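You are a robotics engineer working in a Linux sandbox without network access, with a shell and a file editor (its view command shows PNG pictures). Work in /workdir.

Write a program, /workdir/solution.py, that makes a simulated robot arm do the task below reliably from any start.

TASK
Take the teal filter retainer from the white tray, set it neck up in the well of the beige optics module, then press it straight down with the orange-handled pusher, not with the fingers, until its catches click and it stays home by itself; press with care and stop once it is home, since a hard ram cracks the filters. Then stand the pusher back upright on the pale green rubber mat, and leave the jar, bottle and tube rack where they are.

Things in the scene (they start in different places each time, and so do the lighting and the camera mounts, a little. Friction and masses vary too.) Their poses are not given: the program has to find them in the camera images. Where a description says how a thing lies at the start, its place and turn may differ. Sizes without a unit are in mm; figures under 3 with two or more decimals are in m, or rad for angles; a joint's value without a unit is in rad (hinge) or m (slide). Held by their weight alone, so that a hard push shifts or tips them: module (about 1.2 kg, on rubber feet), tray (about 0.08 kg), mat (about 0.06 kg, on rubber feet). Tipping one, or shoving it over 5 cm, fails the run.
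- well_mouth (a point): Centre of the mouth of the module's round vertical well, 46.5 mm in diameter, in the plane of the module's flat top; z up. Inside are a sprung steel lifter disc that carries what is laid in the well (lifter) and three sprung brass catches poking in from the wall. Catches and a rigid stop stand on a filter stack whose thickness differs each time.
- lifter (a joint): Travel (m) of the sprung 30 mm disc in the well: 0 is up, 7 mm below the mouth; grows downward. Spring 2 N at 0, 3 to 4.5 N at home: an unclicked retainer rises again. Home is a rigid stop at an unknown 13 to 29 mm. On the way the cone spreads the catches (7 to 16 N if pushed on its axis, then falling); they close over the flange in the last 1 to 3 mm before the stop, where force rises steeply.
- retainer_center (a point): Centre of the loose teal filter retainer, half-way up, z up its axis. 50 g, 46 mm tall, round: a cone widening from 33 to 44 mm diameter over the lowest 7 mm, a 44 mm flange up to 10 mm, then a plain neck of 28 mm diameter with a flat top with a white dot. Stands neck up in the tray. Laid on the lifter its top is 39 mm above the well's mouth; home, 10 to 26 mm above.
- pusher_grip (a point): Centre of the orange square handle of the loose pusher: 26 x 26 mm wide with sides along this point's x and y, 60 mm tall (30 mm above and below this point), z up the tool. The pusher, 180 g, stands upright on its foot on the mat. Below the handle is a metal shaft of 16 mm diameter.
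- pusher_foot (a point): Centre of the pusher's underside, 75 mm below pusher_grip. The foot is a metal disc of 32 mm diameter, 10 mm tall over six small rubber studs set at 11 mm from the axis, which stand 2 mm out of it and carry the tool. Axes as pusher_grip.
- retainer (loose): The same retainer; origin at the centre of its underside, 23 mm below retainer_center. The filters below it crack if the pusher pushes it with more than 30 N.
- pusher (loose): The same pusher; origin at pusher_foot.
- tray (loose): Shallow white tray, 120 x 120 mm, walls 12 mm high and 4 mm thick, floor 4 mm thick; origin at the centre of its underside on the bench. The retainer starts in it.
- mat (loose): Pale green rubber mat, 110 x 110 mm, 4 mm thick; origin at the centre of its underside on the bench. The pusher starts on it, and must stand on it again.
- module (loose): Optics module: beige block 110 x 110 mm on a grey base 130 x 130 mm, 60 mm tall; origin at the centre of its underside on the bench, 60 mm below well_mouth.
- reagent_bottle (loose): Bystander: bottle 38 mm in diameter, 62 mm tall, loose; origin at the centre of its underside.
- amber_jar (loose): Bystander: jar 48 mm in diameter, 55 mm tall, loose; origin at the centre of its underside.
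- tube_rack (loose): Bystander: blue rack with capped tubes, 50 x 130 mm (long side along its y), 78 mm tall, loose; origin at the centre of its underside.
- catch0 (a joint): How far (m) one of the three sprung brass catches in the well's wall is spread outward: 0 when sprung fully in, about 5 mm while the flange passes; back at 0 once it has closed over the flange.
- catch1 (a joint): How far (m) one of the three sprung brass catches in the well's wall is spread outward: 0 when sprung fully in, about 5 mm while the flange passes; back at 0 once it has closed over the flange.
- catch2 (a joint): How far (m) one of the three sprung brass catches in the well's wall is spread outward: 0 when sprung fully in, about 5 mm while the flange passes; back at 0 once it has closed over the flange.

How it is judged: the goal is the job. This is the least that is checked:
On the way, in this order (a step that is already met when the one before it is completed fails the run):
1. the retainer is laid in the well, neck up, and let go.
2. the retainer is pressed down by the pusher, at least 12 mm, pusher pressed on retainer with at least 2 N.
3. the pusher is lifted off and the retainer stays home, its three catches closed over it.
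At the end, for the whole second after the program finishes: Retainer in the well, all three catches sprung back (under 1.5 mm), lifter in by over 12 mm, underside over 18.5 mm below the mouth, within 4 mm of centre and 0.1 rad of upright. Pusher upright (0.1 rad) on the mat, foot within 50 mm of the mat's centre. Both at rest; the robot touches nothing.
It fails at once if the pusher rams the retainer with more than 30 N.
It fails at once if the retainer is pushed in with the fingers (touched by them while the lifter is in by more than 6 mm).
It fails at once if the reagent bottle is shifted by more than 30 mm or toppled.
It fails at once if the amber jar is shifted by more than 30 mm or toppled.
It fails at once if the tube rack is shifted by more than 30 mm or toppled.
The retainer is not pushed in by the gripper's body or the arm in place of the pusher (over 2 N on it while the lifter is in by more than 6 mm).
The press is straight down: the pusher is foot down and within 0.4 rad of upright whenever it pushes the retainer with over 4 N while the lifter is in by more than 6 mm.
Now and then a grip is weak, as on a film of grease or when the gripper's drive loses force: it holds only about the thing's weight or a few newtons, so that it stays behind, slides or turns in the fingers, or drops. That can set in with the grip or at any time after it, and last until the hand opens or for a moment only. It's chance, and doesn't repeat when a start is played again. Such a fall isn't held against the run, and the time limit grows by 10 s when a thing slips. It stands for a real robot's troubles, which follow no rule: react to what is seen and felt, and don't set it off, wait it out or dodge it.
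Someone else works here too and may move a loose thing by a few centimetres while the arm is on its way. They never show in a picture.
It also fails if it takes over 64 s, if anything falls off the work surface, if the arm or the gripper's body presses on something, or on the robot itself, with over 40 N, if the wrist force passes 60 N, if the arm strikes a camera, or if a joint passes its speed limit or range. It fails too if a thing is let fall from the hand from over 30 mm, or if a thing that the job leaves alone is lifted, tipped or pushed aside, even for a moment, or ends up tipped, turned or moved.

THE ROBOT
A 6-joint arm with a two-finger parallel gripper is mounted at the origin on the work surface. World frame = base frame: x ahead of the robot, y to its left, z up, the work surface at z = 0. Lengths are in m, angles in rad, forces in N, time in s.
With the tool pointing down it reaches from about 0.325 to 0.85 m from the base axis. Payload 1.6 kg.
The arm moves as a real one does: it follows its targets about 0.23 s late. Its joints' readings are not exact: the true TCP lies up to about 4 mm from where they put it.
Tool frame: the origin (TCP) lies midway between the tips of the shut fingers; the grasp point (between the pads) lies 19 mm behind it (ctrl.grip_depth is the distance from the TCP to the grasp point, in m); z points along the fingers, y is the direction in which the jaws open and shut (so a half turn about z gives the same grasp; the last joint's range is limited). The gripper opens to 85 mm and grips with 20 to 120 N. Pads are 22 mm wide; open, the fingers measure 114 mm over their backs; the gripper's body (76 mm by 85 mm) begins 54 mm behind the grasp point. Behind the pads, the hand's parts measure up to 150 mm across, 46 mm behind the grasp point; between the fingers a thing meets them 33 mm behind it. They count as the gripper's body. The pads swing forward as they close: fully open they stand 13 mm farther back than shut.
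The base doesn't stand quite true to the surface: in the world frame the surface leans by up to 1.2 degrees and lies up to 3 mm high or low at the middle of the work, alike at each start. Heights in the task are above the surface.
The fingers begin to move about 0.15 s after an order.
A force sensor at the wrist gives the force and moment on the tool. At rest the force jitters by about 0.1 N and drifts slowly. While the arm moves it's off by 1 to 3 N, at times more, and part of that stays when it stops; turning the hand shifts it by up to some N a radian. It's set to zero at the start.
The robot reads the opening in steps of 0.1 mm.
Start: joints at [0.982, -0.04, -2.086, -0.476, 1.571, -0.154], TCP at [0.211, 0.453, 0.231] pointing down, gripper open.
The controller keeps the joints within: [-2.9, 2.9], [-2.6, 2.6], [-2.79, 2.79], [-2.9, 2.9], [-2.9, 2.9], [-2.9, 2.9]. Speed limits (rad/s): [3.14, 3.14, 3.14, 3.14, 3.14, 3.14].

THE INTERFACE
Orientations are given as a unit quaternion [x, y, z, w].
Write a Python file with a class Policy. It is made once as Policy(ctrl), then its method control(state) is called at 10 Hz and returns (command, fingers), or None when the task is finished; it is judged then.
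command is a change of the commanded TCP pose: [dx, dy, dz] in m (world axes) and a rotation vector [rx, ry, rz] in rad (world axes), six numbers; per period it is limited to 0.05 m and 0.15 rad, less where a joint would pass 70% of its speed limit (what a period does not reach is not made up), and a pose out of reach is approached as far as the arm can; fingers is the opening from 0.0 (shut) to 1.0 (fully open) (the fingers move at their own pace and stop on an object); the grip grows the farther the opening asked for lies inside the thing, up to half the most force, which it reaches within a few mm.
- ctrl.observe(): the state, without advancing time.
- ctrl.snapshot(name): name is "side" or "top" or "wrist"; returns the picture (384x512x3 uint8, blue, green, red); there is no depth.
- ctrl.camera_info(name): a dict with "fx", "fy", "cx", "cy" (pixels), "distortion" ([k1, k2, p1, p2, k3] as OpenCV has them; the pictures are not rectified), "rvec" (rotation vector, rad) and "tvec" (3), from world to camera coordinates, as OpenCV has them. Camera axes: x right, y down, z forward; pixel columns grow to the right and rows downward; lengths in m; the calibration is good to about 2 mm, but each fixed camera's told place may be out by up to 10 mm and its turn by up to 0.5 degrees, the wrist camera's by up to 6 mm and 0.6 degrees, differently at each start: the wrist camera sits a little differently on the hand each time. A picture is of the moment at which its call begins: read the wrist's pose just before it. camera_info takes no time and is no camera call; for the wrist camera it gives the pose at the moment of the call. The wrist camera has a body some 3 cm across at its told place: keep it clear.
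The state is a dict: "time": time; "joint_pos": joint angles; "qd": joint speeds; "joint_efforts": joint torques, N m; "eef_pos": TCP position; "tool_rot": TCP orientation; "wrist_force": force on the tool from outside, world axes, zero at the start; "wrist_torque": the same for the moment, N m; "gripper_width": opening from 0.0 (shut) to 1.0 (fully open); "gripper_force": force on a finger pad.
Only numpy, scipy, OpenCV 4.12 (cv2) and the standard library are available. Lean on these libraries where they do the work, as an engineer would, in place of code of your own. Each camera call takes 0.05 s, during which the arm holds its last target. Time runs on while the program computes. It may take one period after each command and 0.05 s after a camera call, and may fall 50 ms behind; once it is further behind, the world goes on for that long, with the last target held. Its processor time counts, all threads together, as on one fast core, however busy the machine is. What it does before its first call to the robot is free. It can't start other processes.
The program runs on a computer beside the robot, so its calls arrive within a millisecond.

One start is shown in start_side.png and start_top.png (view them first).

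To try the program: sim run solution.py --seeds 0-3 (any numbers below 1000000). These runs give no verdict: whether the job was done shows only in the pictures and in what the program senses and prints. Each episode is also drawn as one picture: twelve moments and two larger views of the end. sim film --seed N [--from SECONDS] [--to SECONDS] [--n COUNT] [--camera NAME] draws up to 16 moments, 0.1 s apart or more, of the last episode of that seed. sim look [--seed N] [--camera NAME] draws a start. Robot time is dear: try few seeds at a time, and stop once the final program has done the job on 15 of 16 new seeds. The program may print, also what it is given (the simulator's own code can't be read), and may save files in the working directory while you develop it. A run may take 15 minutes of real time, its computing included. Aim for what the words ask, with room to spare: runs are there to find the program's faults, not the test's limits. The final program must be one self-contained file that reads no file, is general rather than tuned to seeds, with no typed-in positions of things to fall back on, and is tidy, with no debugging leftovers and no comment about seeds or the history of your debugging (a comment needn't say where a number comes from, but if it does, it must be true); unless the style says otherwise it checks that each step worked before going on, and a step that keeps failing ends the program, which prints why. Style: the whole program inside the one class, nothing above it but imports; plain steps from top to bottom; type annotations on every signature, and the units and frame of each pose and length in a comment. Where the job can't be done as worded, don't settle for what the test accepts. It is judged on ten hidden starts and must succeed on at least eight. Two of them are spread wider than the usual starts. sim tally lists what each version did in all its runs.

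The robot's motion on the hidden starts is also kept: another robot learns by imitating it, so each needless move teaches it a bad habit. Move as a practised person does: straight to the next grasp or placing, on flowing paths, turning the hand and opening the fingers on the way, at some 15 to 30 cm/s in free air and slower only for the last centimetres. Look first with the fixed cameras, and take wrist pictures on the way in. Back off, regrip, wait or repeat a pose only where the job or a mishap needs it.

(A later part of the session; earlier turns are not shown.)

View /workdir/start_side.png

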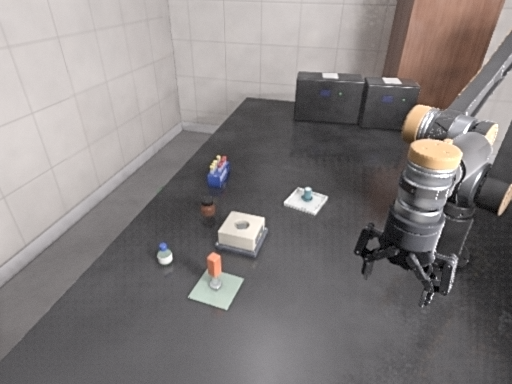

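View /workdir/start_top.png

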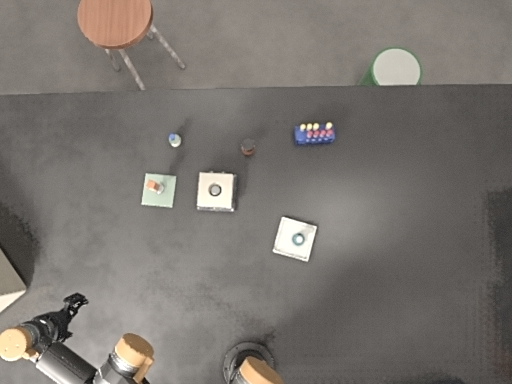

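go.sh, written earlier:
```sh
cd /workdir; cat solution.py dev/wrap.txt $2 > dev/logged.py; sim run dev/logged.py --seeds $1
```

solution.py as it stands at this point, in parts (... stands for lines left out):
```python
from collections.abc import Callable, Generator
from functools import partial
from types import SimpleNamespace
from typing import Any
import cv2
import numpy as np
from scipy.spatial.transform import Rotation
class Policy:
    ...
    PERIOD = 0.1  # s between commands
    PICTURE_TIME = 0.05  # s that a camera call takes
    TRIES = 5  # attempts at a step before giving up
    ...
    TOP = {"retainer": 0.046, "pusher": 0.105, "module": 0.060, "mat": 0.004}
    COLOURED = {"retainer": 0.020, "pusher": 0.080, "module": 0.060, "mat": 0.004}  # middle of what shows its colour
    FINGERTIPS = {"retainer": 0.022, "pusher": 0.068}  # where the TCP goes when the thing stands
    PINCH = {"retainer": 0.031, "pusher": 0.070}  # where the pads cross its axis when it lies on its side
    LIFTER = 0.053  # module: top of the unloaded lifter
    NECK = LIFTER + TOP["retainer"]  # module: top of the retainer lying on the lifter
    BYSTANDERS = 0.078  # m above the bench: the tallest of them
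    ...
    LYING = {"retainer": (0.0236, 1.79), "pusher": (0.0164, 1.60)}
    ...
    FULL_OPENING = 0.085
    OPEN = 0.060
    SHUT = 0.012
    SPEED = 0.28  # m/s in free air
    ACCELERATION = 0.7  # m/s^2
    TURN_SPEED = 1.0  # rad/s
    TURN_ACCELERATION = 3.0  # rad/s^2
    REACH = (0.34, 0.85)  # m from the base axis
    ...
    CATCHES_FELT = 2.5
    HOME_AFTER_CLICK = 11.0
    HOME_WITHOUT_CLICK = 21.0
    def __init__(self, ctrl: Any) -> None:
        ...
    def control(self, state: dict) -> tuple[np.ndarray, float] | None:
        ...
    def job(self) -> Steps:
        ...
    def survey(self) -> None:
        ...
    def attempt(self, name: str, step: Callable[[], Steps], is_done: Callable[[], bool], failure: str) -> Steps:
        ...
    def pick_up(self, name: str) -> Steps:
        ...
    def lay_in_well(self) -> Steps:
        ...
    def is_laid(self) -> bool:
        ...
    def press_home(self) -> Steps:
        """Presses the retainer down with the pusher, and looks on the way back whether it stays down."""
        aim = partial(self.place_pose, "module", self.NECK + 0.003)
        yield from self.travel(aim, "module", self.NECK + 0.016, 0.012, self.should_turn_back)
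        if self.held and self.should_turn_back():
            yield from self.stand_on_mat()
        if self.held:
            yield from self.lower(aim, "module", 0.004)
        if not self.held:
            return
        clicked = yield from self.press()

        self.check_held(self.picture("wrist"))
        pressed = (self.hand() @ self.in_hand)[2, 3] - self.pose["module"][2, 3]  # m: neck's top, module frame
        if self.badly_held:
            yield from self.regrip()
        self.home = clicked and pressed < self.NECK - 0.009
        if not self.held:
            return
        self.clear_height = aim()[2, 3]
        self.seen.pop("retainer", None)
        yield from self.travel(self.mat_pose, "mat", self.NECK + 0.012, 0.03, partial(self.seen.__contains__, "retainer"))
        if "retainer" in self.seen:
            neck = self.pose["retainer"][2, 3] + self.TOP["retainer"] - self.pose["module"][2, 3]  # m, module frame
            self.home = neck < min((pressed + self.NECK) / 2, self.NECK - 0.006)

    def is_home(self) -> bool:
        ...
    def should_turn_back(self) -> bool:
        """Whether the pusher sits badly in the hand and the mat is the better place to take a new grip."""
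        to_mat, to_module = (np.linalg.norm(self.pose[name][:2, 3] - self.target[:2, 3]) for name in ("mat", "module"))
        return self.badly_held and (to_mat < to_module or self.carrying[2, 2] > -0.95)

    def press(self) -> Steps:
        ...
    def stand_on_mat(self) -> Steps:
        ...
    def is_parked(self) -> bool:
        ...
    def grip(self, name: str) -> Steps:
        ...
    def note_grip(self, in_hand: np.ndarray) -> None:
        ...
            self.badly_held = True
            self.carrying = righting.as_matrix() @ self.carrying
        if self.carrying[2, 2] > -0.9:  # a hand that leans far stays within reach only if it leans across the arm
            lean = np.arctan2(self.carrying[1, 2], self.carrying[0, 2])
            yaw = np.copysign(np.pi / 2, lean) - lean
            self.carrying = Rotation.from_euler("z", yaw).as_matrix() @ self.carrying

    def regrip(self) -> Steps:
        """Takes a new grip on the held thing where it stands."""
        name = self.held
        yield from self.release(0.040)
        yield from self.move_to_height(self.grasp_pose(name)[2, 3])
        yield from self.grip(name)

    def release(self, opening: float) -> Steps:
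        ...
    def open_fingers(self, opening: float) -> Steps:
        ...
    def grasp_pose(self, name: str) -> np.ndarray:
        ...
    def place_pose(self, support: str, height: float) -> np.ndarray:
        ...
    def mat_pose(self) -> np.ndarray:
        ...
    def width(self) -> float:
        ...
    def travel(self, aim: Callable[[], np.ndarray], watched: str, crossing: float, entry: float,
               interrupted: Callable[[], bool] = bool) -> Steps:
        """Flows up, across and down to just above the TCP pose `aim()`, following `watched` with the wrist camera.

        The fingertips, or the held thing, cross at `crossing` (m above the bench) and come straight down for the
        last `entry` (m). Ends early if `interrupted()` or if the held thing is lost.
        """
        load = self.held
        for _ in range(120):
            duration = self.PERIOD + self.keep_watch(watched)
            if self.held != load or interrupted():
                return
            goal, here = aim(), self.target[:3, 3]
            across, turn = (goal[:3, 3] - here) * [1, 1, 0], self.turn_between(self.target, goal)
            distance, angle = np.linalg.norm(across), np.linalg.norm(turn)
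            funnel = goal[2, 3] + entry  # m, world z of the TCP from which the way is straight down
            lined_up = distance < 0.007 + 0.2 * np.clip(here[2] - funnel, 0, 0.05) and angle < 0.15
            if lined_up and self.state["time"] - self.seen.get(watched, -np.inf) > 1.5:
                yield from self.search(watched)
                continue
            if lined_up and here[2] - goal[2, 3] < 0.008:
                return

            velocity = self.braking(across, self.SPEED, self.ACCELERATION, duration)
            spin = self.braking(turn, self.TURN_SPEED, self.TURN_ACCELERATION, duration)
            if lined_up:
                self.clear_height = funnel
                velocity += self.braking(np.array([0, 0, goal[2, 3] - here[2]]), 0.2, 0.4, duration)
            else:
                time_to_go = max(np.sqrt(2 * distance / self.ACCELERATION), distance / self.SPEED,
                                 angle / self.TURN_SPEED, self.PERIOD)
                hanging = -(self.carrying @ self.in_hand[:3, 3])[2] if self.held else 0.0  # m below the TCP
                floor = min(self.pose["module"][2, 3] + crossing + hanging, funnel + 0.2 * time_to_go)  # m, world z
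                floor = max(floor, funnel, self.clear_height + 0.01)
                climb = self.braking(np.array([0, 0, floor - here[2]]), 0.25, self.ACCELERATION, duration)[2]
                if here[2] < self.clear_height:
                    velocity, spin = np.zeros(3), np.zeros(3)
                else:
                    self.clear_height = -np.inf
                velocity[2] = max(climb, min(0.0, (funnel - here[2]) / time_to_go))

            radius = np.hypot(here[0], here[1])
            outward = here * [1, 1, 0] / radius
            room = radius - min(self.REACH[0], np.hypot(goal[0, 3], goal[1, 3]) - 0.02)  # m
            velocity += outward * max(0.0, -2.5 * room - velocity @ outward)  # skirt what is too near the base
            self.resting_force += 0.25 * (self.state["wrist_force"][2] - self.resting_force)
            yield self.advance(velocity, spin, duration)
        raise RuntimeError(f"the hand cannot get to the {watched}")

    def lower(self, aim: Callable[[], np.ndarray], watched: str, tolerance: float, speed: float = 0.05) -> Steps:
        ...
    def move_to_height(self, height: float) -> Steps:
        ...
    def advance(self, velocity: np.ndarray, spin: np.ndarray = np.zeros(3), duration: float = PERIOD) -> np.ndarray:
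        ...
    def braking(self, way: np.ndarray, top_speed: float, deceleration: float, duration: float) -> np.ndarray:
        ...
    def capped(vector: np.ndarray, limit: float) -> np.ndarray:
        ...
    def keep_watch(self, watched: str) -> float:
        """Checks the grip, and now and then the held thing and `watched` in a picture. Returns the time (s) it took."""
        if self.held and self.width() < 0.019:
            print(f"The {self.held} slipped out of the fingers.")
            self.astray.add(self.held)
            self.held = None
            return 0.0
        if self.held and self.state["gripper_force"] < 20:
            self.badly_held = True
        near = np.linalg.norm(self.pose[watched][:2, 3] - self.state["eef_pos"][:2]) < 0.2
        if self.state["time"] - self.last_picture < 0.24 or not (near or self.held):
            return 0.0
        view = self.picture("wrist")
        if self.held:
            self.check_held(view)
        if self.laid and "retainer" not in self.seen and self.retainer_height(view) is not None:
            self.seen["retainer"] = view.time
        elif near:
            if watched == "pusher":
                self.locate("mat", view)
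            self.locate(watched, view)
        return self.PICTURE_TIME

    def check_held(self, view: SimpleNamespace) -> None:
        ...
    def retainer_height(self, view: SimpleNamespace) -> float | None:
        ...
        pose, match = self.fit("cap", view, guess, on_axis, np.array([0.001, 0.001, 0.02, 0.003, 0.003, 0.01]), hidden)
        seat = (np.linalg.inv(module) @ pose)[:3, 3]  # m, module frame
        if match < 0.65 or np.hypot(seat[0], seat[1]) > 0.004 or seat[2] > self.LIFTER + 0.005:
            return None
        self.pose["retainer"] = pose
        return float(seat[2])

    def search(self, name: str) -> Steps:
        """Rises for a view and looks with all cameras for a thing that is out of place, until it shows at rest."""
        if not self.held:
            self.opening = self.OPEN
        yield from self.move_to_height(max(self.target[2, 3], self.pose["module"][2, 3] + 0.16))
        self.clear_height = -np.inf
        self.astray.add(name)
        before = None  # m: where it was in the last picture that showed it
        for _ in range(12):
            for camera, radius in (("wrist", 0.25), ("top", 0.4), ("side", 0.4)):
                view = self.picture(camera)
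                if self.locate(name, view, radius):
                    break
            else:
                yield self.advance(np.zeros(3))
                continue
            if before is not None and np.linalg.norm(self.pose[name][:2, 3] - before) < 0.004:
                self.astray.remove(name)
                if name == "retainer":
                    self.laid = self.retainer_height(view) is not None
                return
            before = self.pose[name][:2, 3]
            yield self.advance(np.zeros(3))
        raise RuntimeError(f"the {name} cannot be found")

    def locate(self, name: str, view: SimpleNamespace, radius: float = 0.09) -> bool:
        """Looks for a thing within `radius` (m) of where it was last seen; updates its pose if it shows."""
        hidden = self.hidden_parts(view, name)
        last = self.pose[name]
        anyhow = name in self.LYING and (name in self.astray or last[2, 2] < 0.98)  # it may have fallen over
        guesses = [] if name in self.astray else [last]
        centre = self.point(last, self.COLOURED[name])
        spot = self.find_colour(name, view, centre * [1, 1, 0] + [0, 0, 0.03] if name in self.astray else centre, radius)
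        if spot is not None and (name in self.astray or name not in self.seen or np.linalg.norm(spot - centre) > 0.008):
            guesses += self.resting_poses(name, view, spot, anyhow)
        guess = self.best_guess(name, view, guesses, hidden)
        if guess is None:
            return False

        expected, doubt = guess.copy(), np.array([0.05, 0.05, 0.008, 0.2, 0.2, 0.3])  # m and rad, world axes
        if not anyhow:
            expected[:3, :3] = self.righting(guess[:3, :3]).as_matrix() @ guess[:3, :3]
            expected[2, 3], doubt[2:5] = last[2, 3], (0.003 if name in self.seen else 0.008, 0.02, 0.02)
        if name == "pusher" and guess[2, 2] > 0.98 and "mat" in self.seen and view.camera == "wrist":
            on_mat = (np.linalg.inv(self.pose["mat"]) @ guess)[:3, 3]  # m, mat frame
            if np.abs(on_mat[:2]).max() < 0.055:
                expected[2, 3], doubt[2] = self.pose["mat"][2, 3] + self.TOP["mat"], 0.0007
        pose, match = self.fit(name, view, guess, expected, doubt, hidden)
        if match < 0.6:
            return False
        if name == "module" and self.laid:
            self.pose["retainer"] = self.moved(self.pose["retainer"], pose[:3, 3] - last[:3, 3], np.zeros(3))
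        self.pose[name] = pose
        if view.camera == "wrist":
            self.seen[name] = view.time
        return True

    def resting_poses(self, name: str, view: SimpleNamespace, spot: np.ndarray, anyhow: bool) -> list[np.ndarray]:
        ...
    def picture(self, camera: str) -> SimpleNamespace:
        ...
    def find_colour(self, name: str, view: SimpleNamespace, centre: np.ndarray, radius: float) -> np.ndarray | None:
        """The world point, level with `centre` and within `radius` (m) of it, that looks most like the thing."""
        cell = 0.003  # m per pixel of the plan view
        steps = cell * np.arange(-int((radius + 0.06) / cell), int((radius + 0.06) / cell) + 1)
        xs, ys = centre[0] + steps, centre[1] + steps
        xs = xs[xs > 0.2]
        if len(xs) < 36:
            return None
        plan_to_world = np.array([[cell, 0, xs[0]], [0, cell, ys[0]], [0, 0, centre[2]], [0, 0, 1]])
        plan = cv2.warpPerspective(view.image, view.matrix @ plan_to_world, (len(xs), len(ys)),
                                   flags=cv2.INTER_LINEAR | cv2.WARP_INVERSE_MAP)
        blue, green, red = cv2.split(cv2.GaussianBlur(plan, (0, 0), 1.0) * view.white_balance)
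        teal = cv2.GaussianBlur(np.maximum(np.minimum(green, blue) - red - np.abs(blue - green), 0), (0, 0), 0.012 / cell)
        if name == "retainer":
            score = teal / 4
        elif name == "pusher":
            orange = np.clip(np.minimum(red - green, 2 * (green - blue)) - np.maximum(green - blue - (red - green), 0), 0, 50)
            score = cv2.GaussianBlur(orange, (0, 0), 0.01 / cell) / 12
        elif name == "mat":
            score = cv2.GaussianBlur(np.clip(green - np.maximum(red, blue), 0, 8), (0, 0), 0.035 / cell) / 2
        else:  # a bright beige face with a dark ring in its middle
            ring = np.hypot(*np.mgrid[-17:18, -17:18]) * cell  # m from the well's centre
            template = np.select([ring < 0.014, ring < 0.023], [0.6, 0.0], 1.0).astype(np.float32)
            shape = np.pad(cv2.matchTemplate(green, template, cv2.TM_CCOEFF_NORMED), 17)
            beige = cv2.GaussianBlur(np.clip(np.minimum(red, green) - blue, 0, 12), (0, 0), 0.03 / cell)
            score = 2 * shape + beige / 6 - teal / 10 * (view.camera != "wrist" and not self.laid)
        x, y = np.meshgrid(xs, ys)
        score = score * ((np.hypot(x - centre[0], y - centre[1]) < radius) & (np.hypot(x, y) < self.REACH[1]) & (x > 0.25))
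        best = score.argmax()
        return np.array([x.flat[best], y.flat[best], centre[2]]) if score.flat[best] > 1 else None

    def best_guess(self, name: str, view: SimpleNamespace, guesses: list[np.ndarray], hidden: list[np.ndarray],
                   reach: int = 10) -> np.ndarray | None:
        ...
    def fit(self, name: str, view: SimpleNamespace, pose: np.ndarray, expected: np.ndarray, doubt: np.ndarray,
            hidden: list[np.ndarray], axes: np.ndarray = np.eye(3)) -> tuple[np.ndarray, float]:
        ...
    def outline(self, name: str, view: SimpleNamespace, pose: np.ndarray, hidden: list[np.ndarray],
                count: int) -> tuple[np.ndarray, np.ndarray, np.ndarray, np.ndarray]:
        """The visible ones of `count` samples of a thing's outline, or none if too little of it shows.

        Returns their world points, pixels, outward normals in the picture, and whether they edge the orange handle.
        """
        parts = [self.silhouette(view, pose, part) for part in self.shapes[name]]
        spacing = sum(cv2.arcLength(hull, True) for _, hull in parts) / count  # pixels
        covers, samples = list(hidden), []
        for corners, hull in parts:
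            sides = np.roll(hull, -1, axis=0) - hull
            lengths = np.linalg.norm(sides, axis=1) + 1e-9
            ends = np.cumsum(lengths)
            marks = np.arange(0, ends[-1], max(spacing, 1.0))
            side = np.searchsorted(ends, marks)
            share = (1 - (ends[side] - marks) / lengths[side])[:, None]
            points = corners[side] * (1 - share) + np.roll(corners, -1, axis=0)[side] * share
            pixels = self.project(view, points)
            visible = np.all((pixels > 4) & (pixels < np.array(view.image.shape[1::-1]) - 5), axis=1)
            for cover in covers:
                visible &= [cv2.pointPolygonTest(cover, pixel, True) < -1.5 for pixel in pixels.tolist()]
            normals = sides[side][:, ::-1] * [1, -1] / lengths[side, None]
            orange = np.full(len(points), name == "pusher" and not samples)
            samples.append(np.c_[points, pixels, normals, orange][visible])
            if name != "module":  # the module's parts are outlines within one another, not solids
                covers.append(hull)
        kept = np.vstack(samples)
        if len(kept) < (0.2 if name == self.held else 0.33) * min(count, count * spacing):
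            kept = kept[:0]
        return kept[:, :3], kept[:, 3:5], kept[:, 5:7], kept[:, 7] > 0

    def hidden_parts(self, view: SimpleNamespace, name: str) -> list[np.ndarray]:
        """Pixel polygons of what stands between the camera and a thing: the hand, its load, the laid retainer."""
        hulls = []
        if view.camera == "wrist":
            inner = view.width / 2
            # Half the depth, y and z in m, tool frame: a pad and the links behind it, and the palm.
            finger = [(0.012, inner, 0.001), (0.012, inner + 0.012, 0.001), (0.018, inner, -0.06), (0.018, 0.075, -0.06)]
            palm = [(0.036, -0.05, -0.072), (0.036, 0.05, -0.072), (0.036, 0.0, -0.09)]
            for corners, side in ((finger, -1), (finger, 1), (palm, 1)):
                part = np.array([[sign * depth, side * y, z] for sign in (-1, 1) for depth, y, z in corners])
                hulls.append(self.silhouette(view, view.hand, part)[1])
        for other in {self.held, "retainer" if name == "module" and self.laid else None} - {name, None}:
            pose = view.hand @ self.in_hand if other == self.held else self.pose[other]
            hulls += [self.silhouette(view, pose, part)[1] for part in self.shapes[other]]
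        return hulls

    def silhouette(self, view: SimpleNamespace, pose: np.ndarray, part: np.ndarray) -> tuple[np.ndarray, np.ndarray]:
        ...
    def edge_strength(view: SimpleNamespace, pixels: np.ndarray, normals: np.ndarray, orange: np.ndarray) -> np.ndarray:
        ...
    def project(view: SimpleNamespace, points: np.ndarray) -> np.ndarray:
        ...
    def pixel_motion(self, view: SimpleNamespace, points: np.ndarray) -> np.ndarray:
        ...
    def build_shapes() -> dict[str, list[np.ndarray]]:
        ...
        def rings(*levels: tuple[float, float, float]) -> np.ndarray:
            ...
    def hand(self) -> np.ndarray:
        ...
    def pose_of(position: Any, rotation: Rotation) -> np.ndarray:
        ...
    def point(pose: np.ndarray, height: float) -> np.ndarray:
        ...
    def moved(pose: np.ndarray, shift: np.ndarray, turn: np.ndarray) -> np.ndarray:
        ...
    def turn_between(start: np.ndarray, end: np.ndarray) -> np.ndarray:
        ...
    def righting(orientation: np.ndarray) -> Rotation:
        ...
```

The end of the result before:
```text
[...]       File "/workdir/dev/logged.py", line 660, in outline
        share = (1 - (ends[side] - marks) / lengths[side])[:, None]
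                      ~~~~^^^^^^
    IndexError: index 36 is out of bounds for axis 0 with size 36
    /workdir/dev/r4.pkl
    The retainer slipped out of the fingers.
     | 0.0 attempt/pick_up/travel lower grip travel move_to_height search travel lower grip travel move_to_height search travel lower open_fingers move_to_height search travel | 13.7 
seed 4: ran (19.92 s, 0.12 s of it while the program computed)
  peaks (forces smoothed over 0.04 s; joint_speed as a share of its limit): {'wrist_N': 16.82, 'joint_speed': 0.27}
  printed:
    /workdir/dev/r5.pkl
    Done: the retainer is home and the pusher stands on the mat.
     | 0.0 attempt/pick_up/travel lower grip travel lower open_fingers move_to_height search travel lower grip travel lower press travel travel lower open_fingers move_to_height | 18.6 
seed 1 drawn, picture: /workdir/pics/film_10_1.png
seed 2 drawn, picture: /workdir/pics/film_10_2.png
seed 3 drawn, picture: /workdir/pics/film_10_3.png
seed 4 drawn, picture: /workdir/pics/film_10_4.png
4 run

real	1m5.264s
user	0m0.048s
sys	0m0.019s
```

```bash
cd /workdir; sed -i "s/ph = '\/'.join(names\[1:\])/ph = '\/'.join(names[2:])/" dev/wrap.txt; python3 dev/an.py 2 f 5.8 14;  python3 dev/an.py 4 l 3.5 10; python3 dev/an.py 4 fi 3.9 12.5
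```

View /workdir/dev/a.png

```text
 6.01 retainer 0.94 [620.8 -46.   97.2] [ 0.3 -0.2 -0.1] hand [620.9 -46.3 121.2] INHAND [-0.1 -0.3 24. ] [-0.   0.4]
 6.01 module   0.97 [634.2  50.1   0.7] [ 0.6 -0.5 26.4] hand [620.9 -46.3 121.2]
 6.26 retainer 0.92 [626.8  17.6  93. ] [ 0.5 -0.4  0.1] hand [626.6  17.7 116.8] INHAND [ 0.2  0.1 23.8] [-0.3  0.4]
 6.26 module   0.99 [634.4  50.2   0.5] [ 0.8 -0.7 26.3] hand [626.6  17.7 116.8]
 6.51 retainer 0.84 [633.6  45.6  75. ] [ 0.3 -0.7  0.1] hand [632.9  45.8  98.7] INHAND [ 0.7  0.  23.7] [-0.6  0.4]
 6.51 module   0.96 [634.5  50.2   0.1] [ 0.9 -0.7 26.2] hand [632.9  45.8  98.7]
 7.16 module   0.72 [634.3  49.6  -0.4] [ 0.6 -0.3 26.2] hand [634.3  49.6  80.1]
 8.11 retainer 0.78 [638.5  48.8  56.2] [ 0.2 -3.3 -1.7] hand [633.8  49.6 157.5]
 8.26 retainer 0.79 [638.5  48.2  56.4] [-0.6 -3.4 -1.4] hand [633.8  49.6 159.1]
 8.26 module   0.85 [634.6  50.3   0.2] [ 0.6 -0.6 26.2] hand [633.8  49.6 159.1]
 8.26 cap      0.81 [634.2  50.4  51.5] [ 0.6 -0.6 26.2] hand [633.8  49.6 159.1]
 9.01 mat      0.00 [540.  326.3   5.1] [-0.  -0.  65.7] hand [599.5 153.6 146.1]
 9.26 mat      1.00 [524.8 320.9   3.6] [ 0.1 -0.  82.1] hand [578.2 215.5 143.7]
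 9.51 mat      0.88 [524.6 321.9   1.3] [-0.2 -0.2 82. ] hand [555.5 279.1 142.9]
 9.51 pusher   0.74 [537.1 329.    5.3] [ 0.4 -0.2 67.8] hand [555.5 279.1 142.9]
 9.76 mat      0.96 [524.5 322.1   0.3] [ 0.2 -0.2 81.9] hand [538.9 323.9 135.6]
 9.76 pusher   0.75 [537.5 327.9   4.2] [ 1.1 -1.2 58.9] hand [538.9 323.9 135.6]
10.01 mat      0.99 [524.5 322.1  -0.4] [ 0.1 -0.5 81.9] hand [534.1 337.7 128.7]
10.01 pusher   0.82 [537.8 327.6   3.6] [ 1.  -1.  59.2] hand [534.1 337.7 128.7]
10.26 mat      0.99 [524.5 322.3  -0.3] [ 0.2 -0.5 81.9] hand [537.4 332.8 137.5]
10.26 pusher   0.85 [537.8 328.1   3.7] [ 1.  -1.2 57. ] hand [537.4 332.8 137.5]
10.51 mat      0.86 [524.6 322.2  -0. ] [-0.  -0.5 81.9] hand [540.2 325.9 109.8]
10.51 pusher   0.88 [537.9 328.2   3.9] [ 1.  -1.3 57.8] hand [540.2 325.9 109.8]
11.26 pusher   0.90 [537.7 328.1   3.9] [ 0.6 -0.4 54.4] hand [538.3 326.3  72.8]
11.51 pusher   0.89 [535.1 326.9   4.9] [ 1.3 -0.2 54.4] hand [536.6 325.7  74.1] INHAND [-1.8 -0.5 69.2] [1.3 0.6]
11.76 pusher   0.91 [535.3 328.1  40.9] [ 1.5 -0.3 54.5] hand [536.8 326.6 110.4] INHAND [-2.  -0.8 69.4] [1.3 0.6]
12.01 pusher   0.87 [542.7 310.3  93.1] [ 1.4 -0.5 54.7] hand [544.  308.7 162.5] INHAND [-2.  -0.8 69.4] [1.4 0.7]
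12.26 pusher   0.72 [563.1 256.8 118.1] [ 0.5 -0.7 54.7] hand [564.4 255.  187.4] INHAND [-2.2 -0.8 69.3] [0.6 0.7]
12.51 pusher   0.91 [586.  192.5 120.1] [ 1.2 -0.6 54.6] hand [587.2 190.7 189.5] INHAND [-2.  -0.8 69.4] [1.2 0.6]
12.51 module   1.00 [634.6  49.8  -1.4] [ 0.1 -0.2 26.4] hand [587.2 190.7 189.5]
12.76 pusher   0.83 [609.1 125.9 118.1] [ 0.2 -0.5 54.6] hand [609.4 125.3 187.6] INHAND [-0.7 -0.3 69.5] [0.2 0.5]
12.76 module   1.00 [634.5  50.   -0.5] [ 0.3 -0.5 26.1] hand [609.4 125.3 187.6]
13.01 pusher   0.77 [626.7  71.4 116.1] [ 0.7 -0.3 54.4] hand [627.6  70.7 185.2] INHAND [-1.4 -0.1 69. ] [0.9 0.4]
13.01 module   0.99 [634.1  50.   -0.4] [ 0.5 -0.3 26.2] hand [627.6  70.7 185.2]
3.50 pick_up/travel [ 613.9 -226.6  104.5] [  0.2   0.1 -61.5] [-0.1 -2.9  0.3] 60.0 0
3.60 pick_up/travel [ 615.2 -226.2   86. ] [ -1.3  -0.7 -57.6] [-0.3 -2.1  0.1] 60.0 0
3.75 /pick_up/lower [ 615.2 -225.7   60. ] [ -1.2  -1.2 -36.3] [-0.1 -1.7 -0.3] 60.0 0
3.85 /pick_up/lower [ 615.3 -225.9   47.1] [ -1.5  -1.3 -23.5] [-0.2 -2.4 -0.5] 60.0 0
4.00 /pick_up/lower [ 614.5 -226.    32.7] [-0.7 -1.3 -9.1] [ 0.7 -2.4 -0.3] 60.0 0
4.10 t/pick_up/grip [ 614.3 -226.2   28.3] [-0.4 -1.  -4.7] [-0.1 -2.1  0.1] 60.0 0
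4.20 t/pick_up/grip [ 614.1 -226.4   26.2] [-0.3 -0.9 -2.6] [ 0.7 -2.1 -0.1] 60.0 0
4.30 t/pick_up/grip [ 614.  -226.5   25.2] [-0.1 -0.7 -1.6] [ 0.3 -2.   0. ] 54.2 0
4.40 t/pick_up/grip [ 613.9 -226.6   24.7] [-0.  -0.7 -1.1] [ 0.  -2.3  0.1] 39.4 0
4.50 in_well/travel [ 614.1 -226.8   24.9] [-0.3 -0.5  9.2] [ 1.3 -2.3  1.6] 25.9 60
4.65 in_well/travel [ 614.1 -226.8   24.8] [-0.3 -0.4 30.3] [ 0.5 -2.6  2.5] 25.8 59
4.75 in_well/travel [ 612.7 -226.1   26.4] [ 1.2 -1.1 65.9] [ 0.4 -1.9 -2.8] 26.1 48
4.90 in_well/travel [ 612.2 -225.9   42.8] [-4.1  6.8 71. ] [-0.4 -1.7 -1.9] 27.6 2
5.00 move_to_height [ 612.3 -225.9   62.2] [-4.2  6.9 71.6] [ 0.6 -2.6 -1. ] 16.0 0
5.10 move_to_height [ 610.9 -224.5   85.7] [-2.8  5.5 66.2] [ 0.  -3.3 -0. ] 12.0 0
5.20 move_to_height [ 609.3 -222.1  107.7] [-1.2  3.1 55.4] [-0.3 -2.4 -0.2] 17.9 0
5.30 move_to_height [ 608.3 -220.8  127.8] [-0.2  1.8 38.6] [ 0.5 -2.1 -0.2] 32.6 0
5.40 move_to_height [ 607.8 -220.2  144.3] [ 0.3  1.1 22.1] [ 0.3 -1.8  1. ] 47.6 0
5.50 move_to_height [ 607.5 -219.7  155.2] [ 0.6  0.7 11.2] [-0.  -2.4 -0.1] 59.7 0
5.60 move_to_height [ 607.4 -219.2  161.1] [0.7 0.2 5.2] [ 0.4 -2.3  0. ] 60.0 0
5.70 attempt/search [ 607.4 -218.8  163.9] [ 0.7 -0.2  2.4] [ 0.2 -1.8  0.2] 60.0 0
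5.85 pick_up/travel [ 607.6 -218.5  165.7] [ 3.1 -3.6 -9. ] [ 0.5 -2.  -0.2] 60.0 0
6.00 pick_up/travel [ 607.8 -218.4  166.3] [  6.   -7.4 -29.7] [-0.1 -2.1 -0.3] 60.0 0
6.10 pick_up/travel [ 609.5 -219.3  164.3] [  4.3  -6.6 -57.6] [ 0.3 -2.3  0.9] 60.0 0
6.25 pick_up/travel [ 613.3 -222.6  149.3] [  0.4  -3.3 -62.6] [ 0.2 -2.   0.9] 60.0 0
6.35 pick_up/travel [ 614.8 -224.2  132.6] [ -1.2  -1.9 -75.2] [-0.1 -0.9 -0.5] 60.0 0
6.50 pick_up/travel [ 615.1 -224.9  104.3] [ -1.6  -1.2 -61.2] [-0.1 -1.9  0.3] 60.0 0
6.60 pick_up/travel [ 615.6 -225.3   85.1] [ -2.1  -1.1 -56.7] [ 0.5 -2.1  0.7] 60.0 0
6.75 /pick_up/lower [ 615.  -225.3   59. ] [ -1.5  -1.2 -35. ] [ 1.  -1.4 -0.4] 60.0 0
6.85 /pick_up/lower [ 615.  -225.5   46. ] [ -1.6  -1.3 -22.2] [ 0.1 -2.1 -1.4] 60.0 0
7.00 /pick_up/lower [ 614.1 -225.6   32.1] [-0.7 -1.2 -8.3] [ 0.5 -2.3 -0.6] 60.0 0
7.10 t/pick_up/grip [ 613.8 -225.8   28.1] [-0.4 -1.  -4.3] [ 0.3 -2.2 -0.8] 60.0 0
7.20 t/pick_up/grip [ 613.7 -226.    26.2] [-0.2 -0.8 -2.4] [ 0.4 -2.  -0.6] 60.0 0
7.30 t/pick_up/grip [ 613.5 -226.2   25.3] [-0.1 -0.6 -1.5] [ 0.3 -2.1 -0.9] 54.2 0
7.40 t/pick_up/grip [ 613.4 -226.2   24.9] [-0.  -0.6 -1.1] [ 0.1 -2.2 -0.9] 39.4 0
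7.50 in_well/travel [ 613.7 -226.4   25.1] [-0.3 -0.4  9.2] [ 2.1 -2.7  1.1] 25.8 60
7.65 in_well/travel [ 613.7 -226.4   25. ] [-0.3 -0.4 30.3] [ 1.  -2.7  2.1] 25.8 59
7.75 in_well/travel [ 612.2 -225.7   26.6] [ 1.2 -1.1 65.9] [-0.1 -1.8 -3. ] 25.8 59
7.90 in_well/travel [ 611.8 -225.5   43. ] [-4.1  6.8 71.1] [-0.6 -2.5 -1. ] 25.8 59
8.00 in_well/travel [ 611.8 -225.5   62.3] [-22.   32.4  66.9] [ 0.1 -2.5 -1. ] 25.8 59
8.15 in_well/travel [ 609.7 -222.5   95.6] [-34.8  50.7  34.5] [ 1.5 -2.8  0.2] 25.8 59
8.25 in_well/travel [ 601.4 -213.7  112.1] [-50.6  76.3  13.5] [ 0.2 -2.1 -0.1] 25.8 59
8.40 in_well/travel [ 585.4 -186.7  125.1] [-50.6  72.3  -2.1] [2.5 0.4 0.4] 25.8 59
8.50 in_well/travel [ 570.3 -167.4  126.6] [-59.6  87.4  -7.5] [ 0.7 -2.7 -0.1] 25.8 59
8.65 in_well/travel [ 548.1 -132.8  124.8] [-50.7  71.8  -7. ] [ 1.1 -1.9  0.1] 25.8 59
8.75 in_well/travel [ 531.9 -111.5  122.7] [-47.1  68.6  -4.9] [ 0.2 -2.4 -1. ] 25.8 59
8.90 move_to_height [510.4 -78.4 119.8] [-30.5  42.5   6.4] [ 0.4 -2.6 -1.2] 25.8 59
9.00 move_to_height [498.6 -62.1 119.2] [-20.1  28.1  23.9] [ 0.9 -2.3 -1.1] 25.8 59
9.10 move_to_height [489.7 -49.5 122.5] [-11.2  15.5  35.5] [ 1.  -1.4 -1. ] 25.8 59
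9.20 move_to_height [484.1 -41.7 131.2] [-5.6  7.7 34.6] [-0.1 -1.8 -0.9] 25.8 59
9.30 move_to_height [480.2 -37.4 142. ] [-1.7  3.4 24.4] [-0.4 -2.  -0.1] 25.8 59
9.40 move_to_height [478.9 -35.6 152.8] [-0.4  1.6 13.5] [ 0.1 -2.3  0.3] 25.8 59
9.50 move_to_height [478.3 -34.7 159.8] [0.2 0.7 6.5] [ 0.7 -2.7  0.6] 27.1 19
9.60 /travel/search [478.1 -34.1 163.4] [0.4 0.2 2.9] [-0.3 -2.2 -0.4] 26.4 31
9.85 /travel/search [478.1 -33.5 166.2] [ 0.4 -0.5  0.2] [ 0.3 -2.  -0.5] 25.5 59
 4.50 retainer 0.74 [ 614.7 -226.5    1.7] [ 0.3 -0.4  2.8] hand [ 614.1 -226.8   24.9]
 4.75 retainer 0.84 [ 613.  -226.     3.1] [ 0.4 -0.3  2.8] hand [ 612.7 -226.1   26.4] INHAND [ 0.4 -0.1 23.3] [-0.3  0.4]
 5.70 retainer 0.93 [ 614.2 -225.5    3.2] [ 0.5 -0.8 -0.2] hand [ 607.4 -218.8  163.9]
 5.85 retainer 0.90 [ 614.2 -225.6    4. ] [ 0.5 -0.6  0.7] hand [ 607.6 -218.5  165.7]
 6.10 retainer 0.90 [ 614.  -225.6    3.3] [ 0.4 -0.4 -1.8] hand [ 609.5 -219.3  164.3]
 6.35 retainer 0.88 [ 613.8 -225.8    2.5] [ 0.5 -0.3 -3.2] hand [ 614.8 -224.2  132.6]
 6.60 retainer 0.88 [ 613.9 -226.1    2. ] [ 0.6 -0.6 -2.9] hand [ 615.6 -225.3   85.1]
 6.85 retainer 0.84 [ 613.8 -226.4    1.8] [ 0.7 -0.6 -3.4] hand [ 615.  -225.5   46. ]
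 7.50 retainer 0.76 [ 613.9 -226.1    1.6] [ 0.5 -0.3 -3. ] hand [ 613.7 -226.4   25.1]
 7.75 retainer 0.82 [ 612.3 -225.3    2.9] [ 0.6 -0.1 -3. ] hand [ 612.2 -225.7   26.6] INHAND [ 0.1 -0.4 23.6] [-0.1  0.6]
 8.00 retainer 0.86 [ 611.9 -225.1   38.7] [ 0.7 -0.1 -3. ] hand [ 611.8 -225.5   62.3] INHAND [ 0.1 -0.3 23.6] [-0.2  0.6]
 8.25 retainer 0.86 [ 601.9 -213.4   88.9] [ 0.4 -0.5 -3.2] hand [ 601.4 -213.7  112.1] INHAND [ 0.4 -0.5 23.2] [-0.3  0.7]
 8.50 retainer 0.67 [ 570.1 -167.   103. ] [ 0.5  0.2 -3.2] hand [ 570.3 -167.4  126.6] INHAND [-0.3 -0.4 23.6] [0.3 0.7]
 8.75 retainer 0.79 [ 531.9 -110.9   99.3] [ 0.6  0.1 -3.2] hand [ 531.9 -111.5  122.7] INHAND [-0.1 -0.6 23.4] [0.2 0.7]
 9.65 module   0.48 [486.1 -14.    5.6] [-0.   0.  13.1] hand [478.  -33.9 164.4]
 9.70 module   0.35 [731.   -6.3   6.7] [-0.1  0.  14.2] hand [478.  -33.8 165.1]
 9.90 module   0.54 [485.2 -13.4   5.3] [-0.   0.  13.4] hand [478.2 -33.4 166.3]
 9.95 module   0.25 [743.3 -11.9   6.8] [ 0.1 -0.1  3.9] hand [478.2 -33.4 166.5]
10.10 module   1.00 [471.3  -8.2   0.9] [-0.1 -0.2  5.2] hand [478.3 -33.3 166.7]
10.30 module   0.53 [485.7 -13.2   0.8] [-0.   0.  12.6] hand [478.3 -33.3 166.8]
10.35 module   0.33 [747.1 -11.3   1. ] [-0.1  0.1 18.8] hand [478.3 -33.3 166.8]
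10.50 module   1.00 [471.3  -8.1   0.7] [-0.1 -0.3  5.2] hand [478.3 -33.3 166.9]
10.75 retainer 0.87 [480.6 -31.9 141.1] [ 0.5  0.2 -3.1] hand [479.1 -31.4 165.4] INHAND [ 1.3  0.2 24.3] [0.7 0.5]
10.75 module   0.99 [471.3  -8.    0.6] [ 0.  -0.3  5.1] hand [479.1 -31.4 165.4]
11.00 retainer 0.89 [476.8 -16.9 111. ] [ 0.5  0.2 -3. ] hand [475.3 -16.4 135.4] INHAND [ 1.4  0.2 24.3] [0.6 0.5]
11.00 module   0.97 [471.1  -8.1   0. ] [-0.1 -0.1  5.2] hand [475.3 -16.4 135.4]
11.25 retainer 0.74 [474.2  -9.6  75.3] [ 0.5  0.2 -3. ] hand [472.6  -9.   99.5] INHAND [ 1.6  0.2 24.1] [0.5 0.5]
11.25 module   0.96 [471.2  -8.2  -0.4] [-0.  -0.2  5.1] hand [472.6  -9.   99.5]
11.90 module   0.80 [471.4  -7.8  -0.9] [ 0.5 -0.3  5. ] hand [471.   -7.9  79. ]
```

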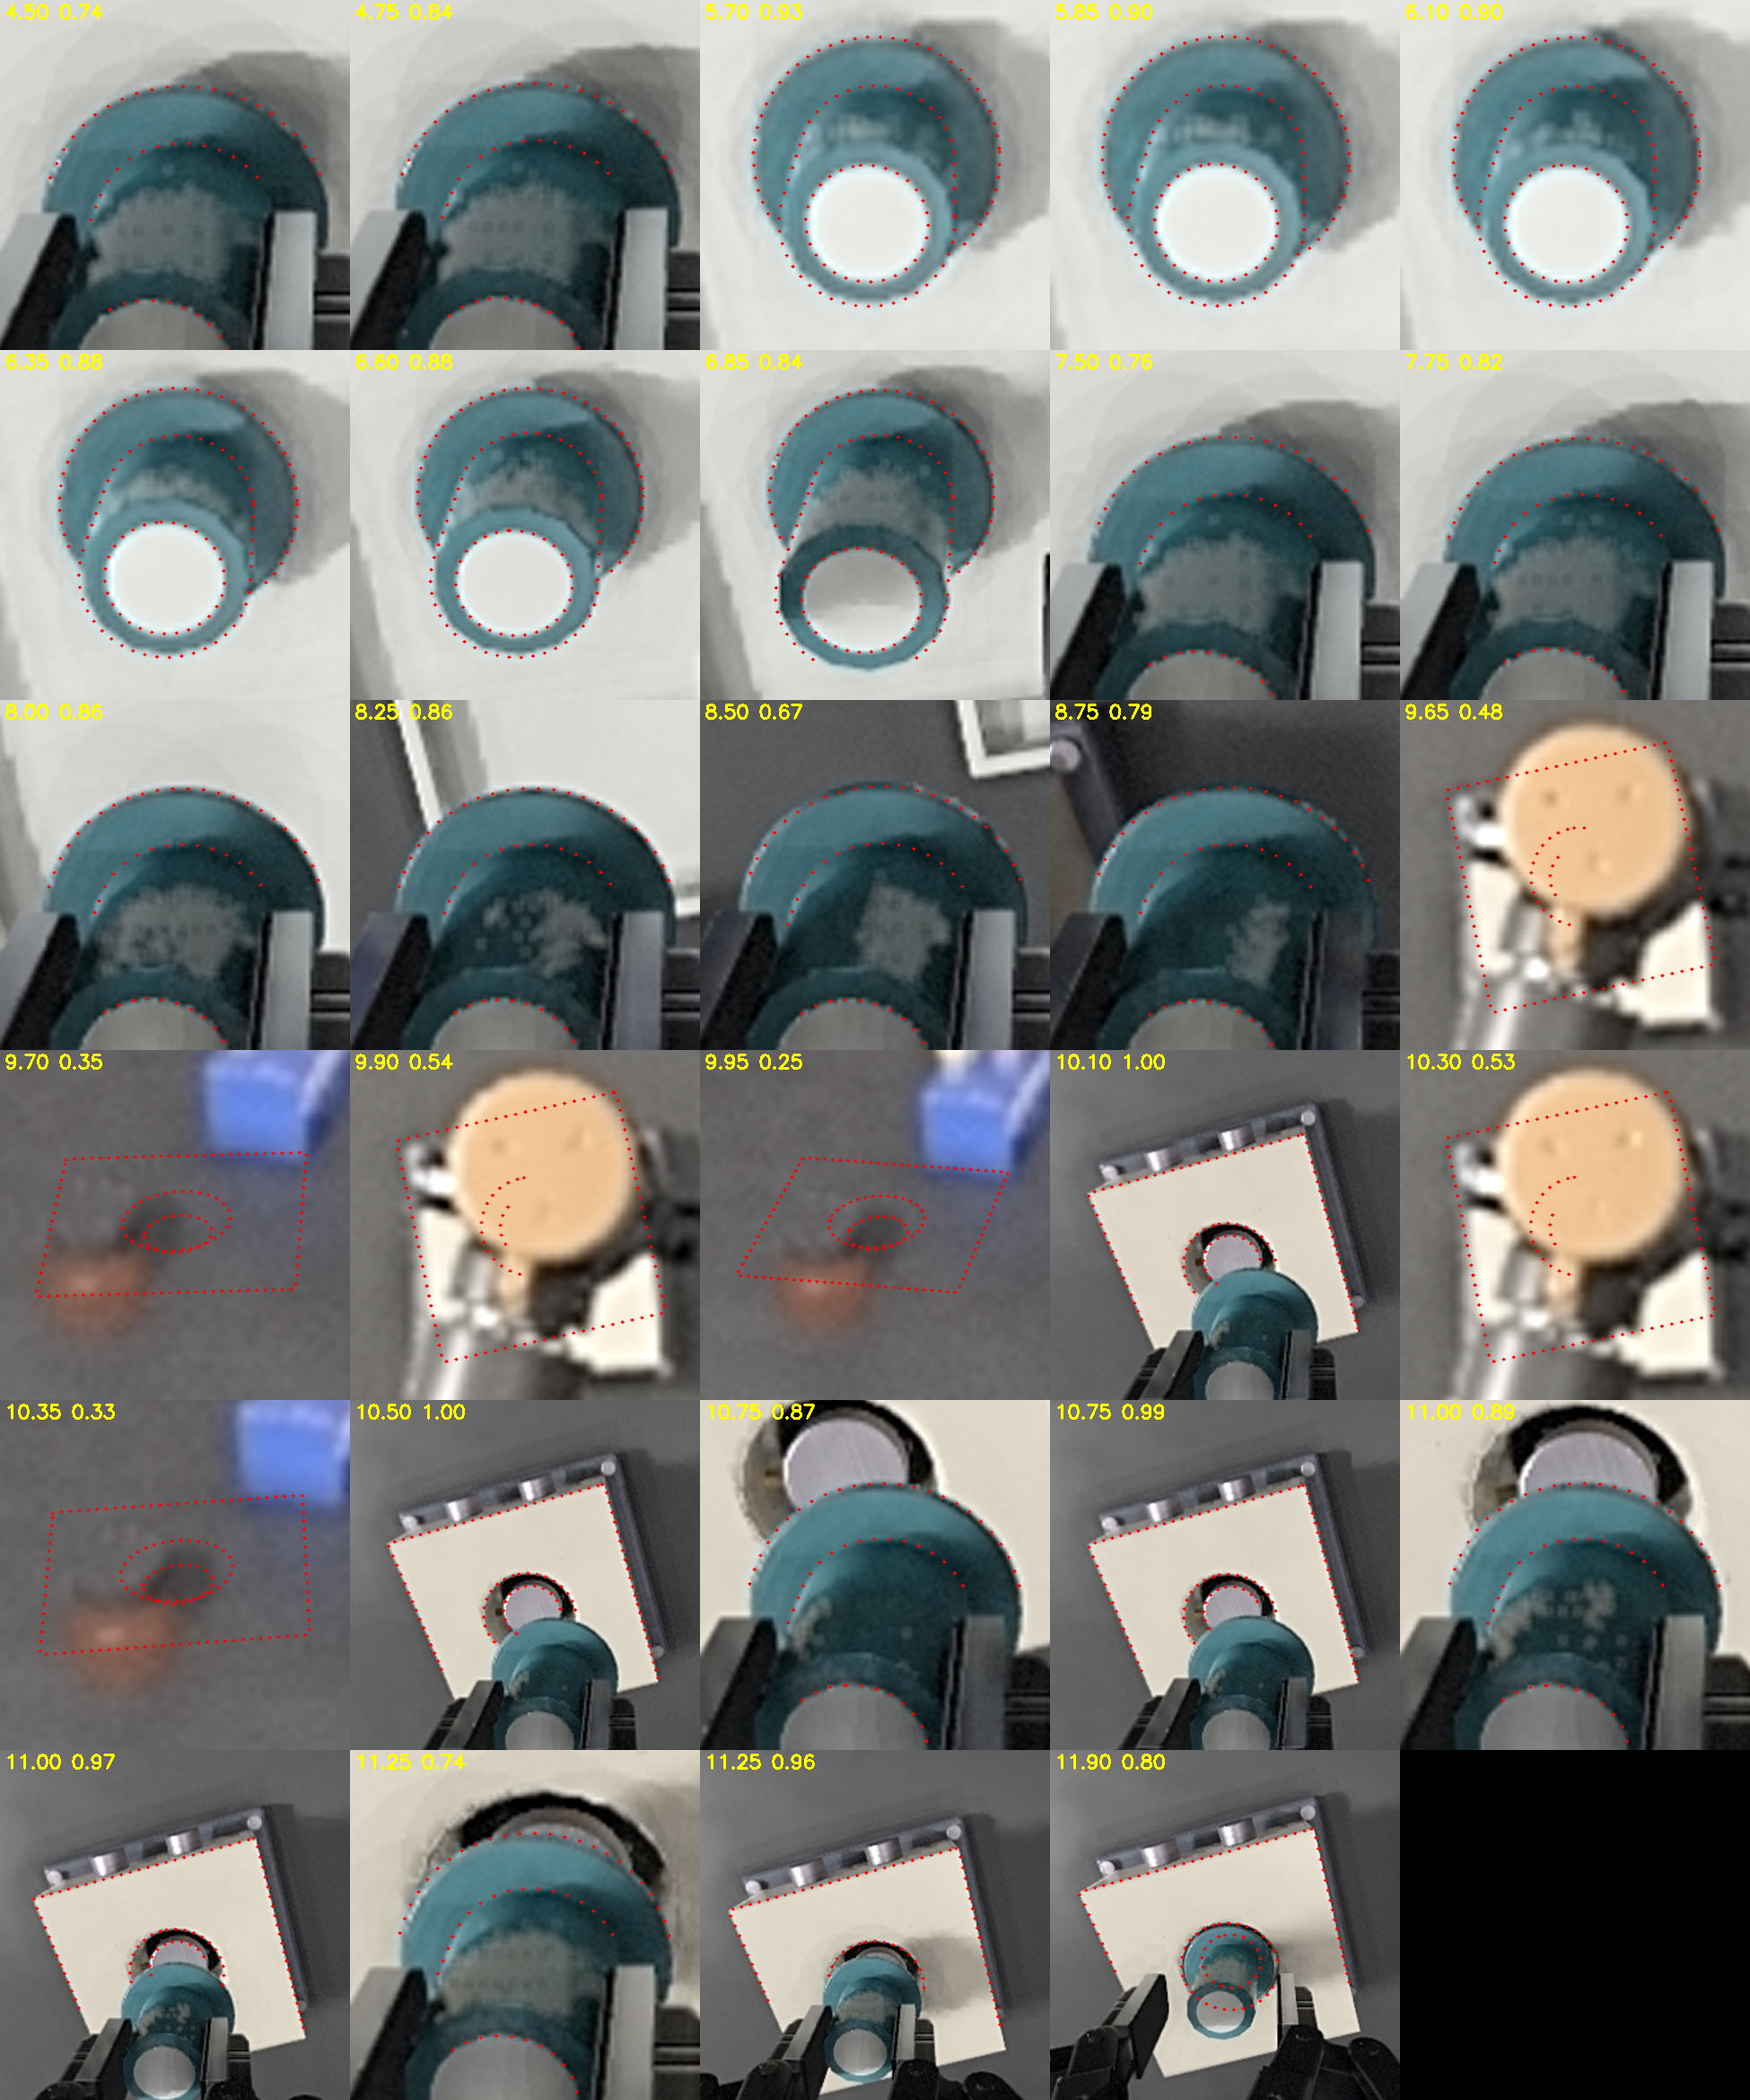

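```bash
cd /workdir; python3 - <<'E'
s=open('solution.py').read()
def rep(a,b):
    global s
    assert s.count(a)==1,(s.count(a),a); s=s.replace(a,b)
rep("palm = [(0.036, -0.05, -0.072), (0.036, 0.05, -0.072), (0.036, 0.0, -0.09)]","palm = [(0.015, -0.05, -0.078), (0.015, 0.05, -0.078), (0.015, 0.0, -0.1)]")
rep("side = np.searchsorted(ends, marks)","side = np.searchsorted(ends[:-1], marks)")
rep("""        load = self.held
        for _ in range(120):""","""        load = self.held
        blind = 0.0  # s spent above the goal without seeing it
        for _ in range(120):""")
rep("""            if lined_up and self.state["time"] - self.seen.get(watched, -np.inf) > 1.5:
                yield from self.search(watched)
                continue
""","""            if lined_up and self.state["time"] - self.seen.get(watched, -np.inf) > 1.5:
                lined_up, blind = False, blind + duration
            if blind > 1.0:
                blind = 0.0
                yield from self.search(watched)
                continue
""")
rep("""                floor = max(floor, funnel, self.clear_height + 0.01)
""","""                floor = max(min(floor, here[2]) if distance < 0.03 else floor, funnel, self.clear_height + 0.01)
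""")
rep("""                self.clear_height = funnel
""","""                self.clear_height = min(funnel, here[2] + 0.02)
""")
rep("""        if self.held and self.state["gripper_force"] < 20:
            self.badly_held = True
""","")
rep("""        return self.badly_held and (to_mat < to_module or self.carrying[2, 2] > -0.95)""","""        return self.grip_in_doubt() and (to_mat < to_module or self.carrying[2, 2] > -0.95)""")
rep("""        if self.badly_held:
            yield from self.regrip()""","""        if self.grip_in_doubt():
            yield from self.regrip()""")
rep("""    def regrip(self)""",'''    def grip_in_doubt(self) -> bool:
        """Whether the held thing has moved in the fingers, or they have lost their force."""
        return self.badly_held or self.state["gripper_force"] < 10

    def regrip(self)''')
a=s.index("    def search(");b=s.index("    def locate(")
s=s[:a]+'''    def search(self, name: str) -> Steps:
        """Looks for a thing that is out of place until it shows at rest: from here, then from higher and from afar."""
        if not self.held:
            self.opening = self.OPEN
        self.astray.add(name)
        before = None  # m, world xy: where it was in the last picture that showed it
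        for look in range(15):
            view = self.picture("wrist")
            found = self.locate(name, view, 0.25)
            if not found and look == 1:
                yield from self.move_to_height(max(self.target[2, 3], self.pose["module"][2, 3] + 0.2))
            elif not found and look > 2:
                view = self.picture("top" if look % 2 else "side")
                found = self.locate(name, view, 0.4)
            if found and before is not None and np.linalg.norm(self.pose[name][:2, 3] - before) < 0.003:
                self.astray.remove(name)
                if name == "retainer" and view.camera == "wrist":
                    self.laid = self.retainer_height(view) is not None
                self.clear_height = self.pose[name][2, 3] + self.TOP[name] + 0.008
                return
            before = self.pose[name][:2, 3] if found else before
            yield self.advance(np.zeros(3))
        raise RuntimeError(f"the {name} cannot be found")

'''+s[b:]
rep("""        guesses = [] if name in self.astray else [last]
        centre = self.point(last, self.COLOURED[name])
        spot = self.find_colour(name, view, centre * [1, 1, 0] + [0, 0, 0.03] if name in self.astray else centre, radius)
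""","""        yaws = (0.0, -0.15, 0.15) if name == "pusher" else (0.0,)
        guesses = [self.moved(last, np.zeros(3), yaw * last[:3, 2]) for yaw in yaws if name not in self.astray]
        centre = self.point(last, self.COLOURED[name])
        if anyhow and name in self.astray:
            centre[2] = self.pose["module"][2, 3] + 0.04
        spot = self.find_colour(name, view, centre, radius)
""")
rep("""        if match < 0.6:
            return False""","""        if match < (0.6 if view.camera == "wrist" else 0.7):
            return False""")
rep("""            orange = np.clip(np.minimum(red - green, 2 * (green - blue)) - np.maximum(green - blue - (red - green), 0), 0, 50)
            score = cv2.GaussianBlur(orange, (0, 0), 0.01 / cell) / 12
""","""            orange = np.clip(np.minimum(red - green, 2 * (green - blue)), 0, 60)
            score = cv2.GaussianBlur(orange, (0, 0), 0.01 / cell) / 12
            if view.camera != "wrist":  # the arm's covers are much the same colour, but larger
                score -= cv2.blur(orange, (int(0.1 / cell),) * 2) / 6
""")
open('solution.py','w').write(s)
E
sed -i 's/ph = .\/.\.join(names\[2:\])/ph = "\/".join(names[2:]) or "-"/' dev/wrap.txt
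time bash dev/go.sh 3-8
```

```text
seed 3: ran (21.05 s, 0.05 s of it while the program computed)
  peaks (forces smoothed over 0.04 s; joint_speed as a share of its limit): {'wrist_N': 16.26, 'joint_speed': 0.34}; upsets: ['module was moved 25 mm at 1.5 s']
  printed:
    /workdir/dev/r7.pkl
    Done: the retainer is home and the pusher stands on the mat.
     | 0.0 pick_up/travel lower grip | 4.5 lay_in_well/travel lower open_fingers | 7.2 pick_up/travel lower grip | 10.4 press_home/travel lower press travel | 16.9 stand_on_mat/travel lower open_fingers move_to_height | 19.7 -
seed 4: ran (19.05 s)
  peaks (forces smoothed over 0.04 s; joint_speed as a share of its limit): {'wrist_N': 14.47, 'joint_speed': 0.27}
  printed:
    /workdir/dev/r9.pkl
    Done: the retainer is home and the pusher stands on the mat.
     | 0.0 pick_up/travel lower grip | 4.2 lay_in_well/travel lower open_fingers | 6.5 pick_up/travel lower grip | 9.1 press_home/travel lower press travel | 15.0 stand_on_mat/travel lower open_fingers move_to_height | 17.7 -
seed 5: ran (19.25 s, 0.05 s of it while the program computed)
  peaks (forces smoothed over 0.04 s; joint_speed as a share of its limit): {'wrist_N': 17.4, 'joint_speed': 0.34}
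  printed:
    /workdir/dev/r8.pkl
    Done: the retainer is home and the pusher stands on the mat.
     | 0.0 pick_up/travel lower grip | 3.0 lay_in_well/travel lower open_fingers | 5.5 pick_up/travel lower grip | 8.6 press_home/travel lower press travel | 14.7 stand_on_mat/travel lower open_fingers move_to_height | 17.9 -
seed 6: ran (18.07 s, 0.07 s of it while the program computed)
  peaks (forces smoothed over 0.04 s; joint_speed as a share of its limit): {'wrist_N': 18.67, 'joint_speed': 0.26}
  printed:
    /workdir/dev/r6.pkl
    Done: the retainer is home and the pusher stands on the mat.
     | 0.0 pick_up/travel lower grip | 2.7 lay_in_well/travel lower open_fingers | 5.9 pick_up/travel lower grip | 8.2 press_home/travel lower press travel | 15.3 stand_on_mat/lower open_fingers move_to_height | 16.7 -
seed 7: ran (19.66 s, 0.06 s of it while the program computed)
  peaks (forces smoothed over 0.04 s; joint_speed as a share of its limit): {'wrist_N': 14.83, 'joint_speed': 0.27}
  printed:
    /workdir/dev/r11.pkl
    Done: the retainer is home and the pusher stands on the mat.
     | 0.0 pick_up/travel lower grip | 4.1 lay_in_well/travel lower open_fingers | 6.8 pick_up/travel lower grip | 9.6 press_home/travel lower press travel | 15.5 stand_on_mat/travel lower open_fingers move_to_height | 18.3 -
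seed 8: ran (21.45 s, 0.05 s of it while the program computed)
  peaks (forces smoothed over 0.04 s; joint_speed as a share of its limit): {'wrist_N': 18.53, 'joint_speed': 0.27}; upsets: ['module was moved 16 mm at 4.4 s']
  printed:
    /workdir/dev/r10.pkl
    The pusher slipped out of the fingers.
    Done: the retainer is home and the pusher stands on the mat.
     | 0.0 pick_up/travel lower grip | 2.9 lay_in_well/travel lower open_fingers | 5.8 pick_up/travel lower grip | 8.8 press_home/travel travel | 9.4 search | 9.6 pick_up/travel lower grip | 10.8 press_home/travel lower press travel | 17.1 stand_on_mat/travel lower open_fingers move_to_height | 20.1 -
seed 3 drawn, picture: /workdir/pics/film_16_3.png
seed 4 drawn, picture: /workdir/pics/film_16_4.png
seed 5 drawn, picture: /workdir/pics/film_16_5.png
seed 6 drawn, picture: /workdir/pics/film_16_6.png
seed 7 drawn, picture: /workdir/pics/film_16_7.png
seed 8 drawn, picture: /workdir/pics/film_16_8.png
6 run

real	2m7.738s
user	0m0.037s
sys	0m0.011s
```

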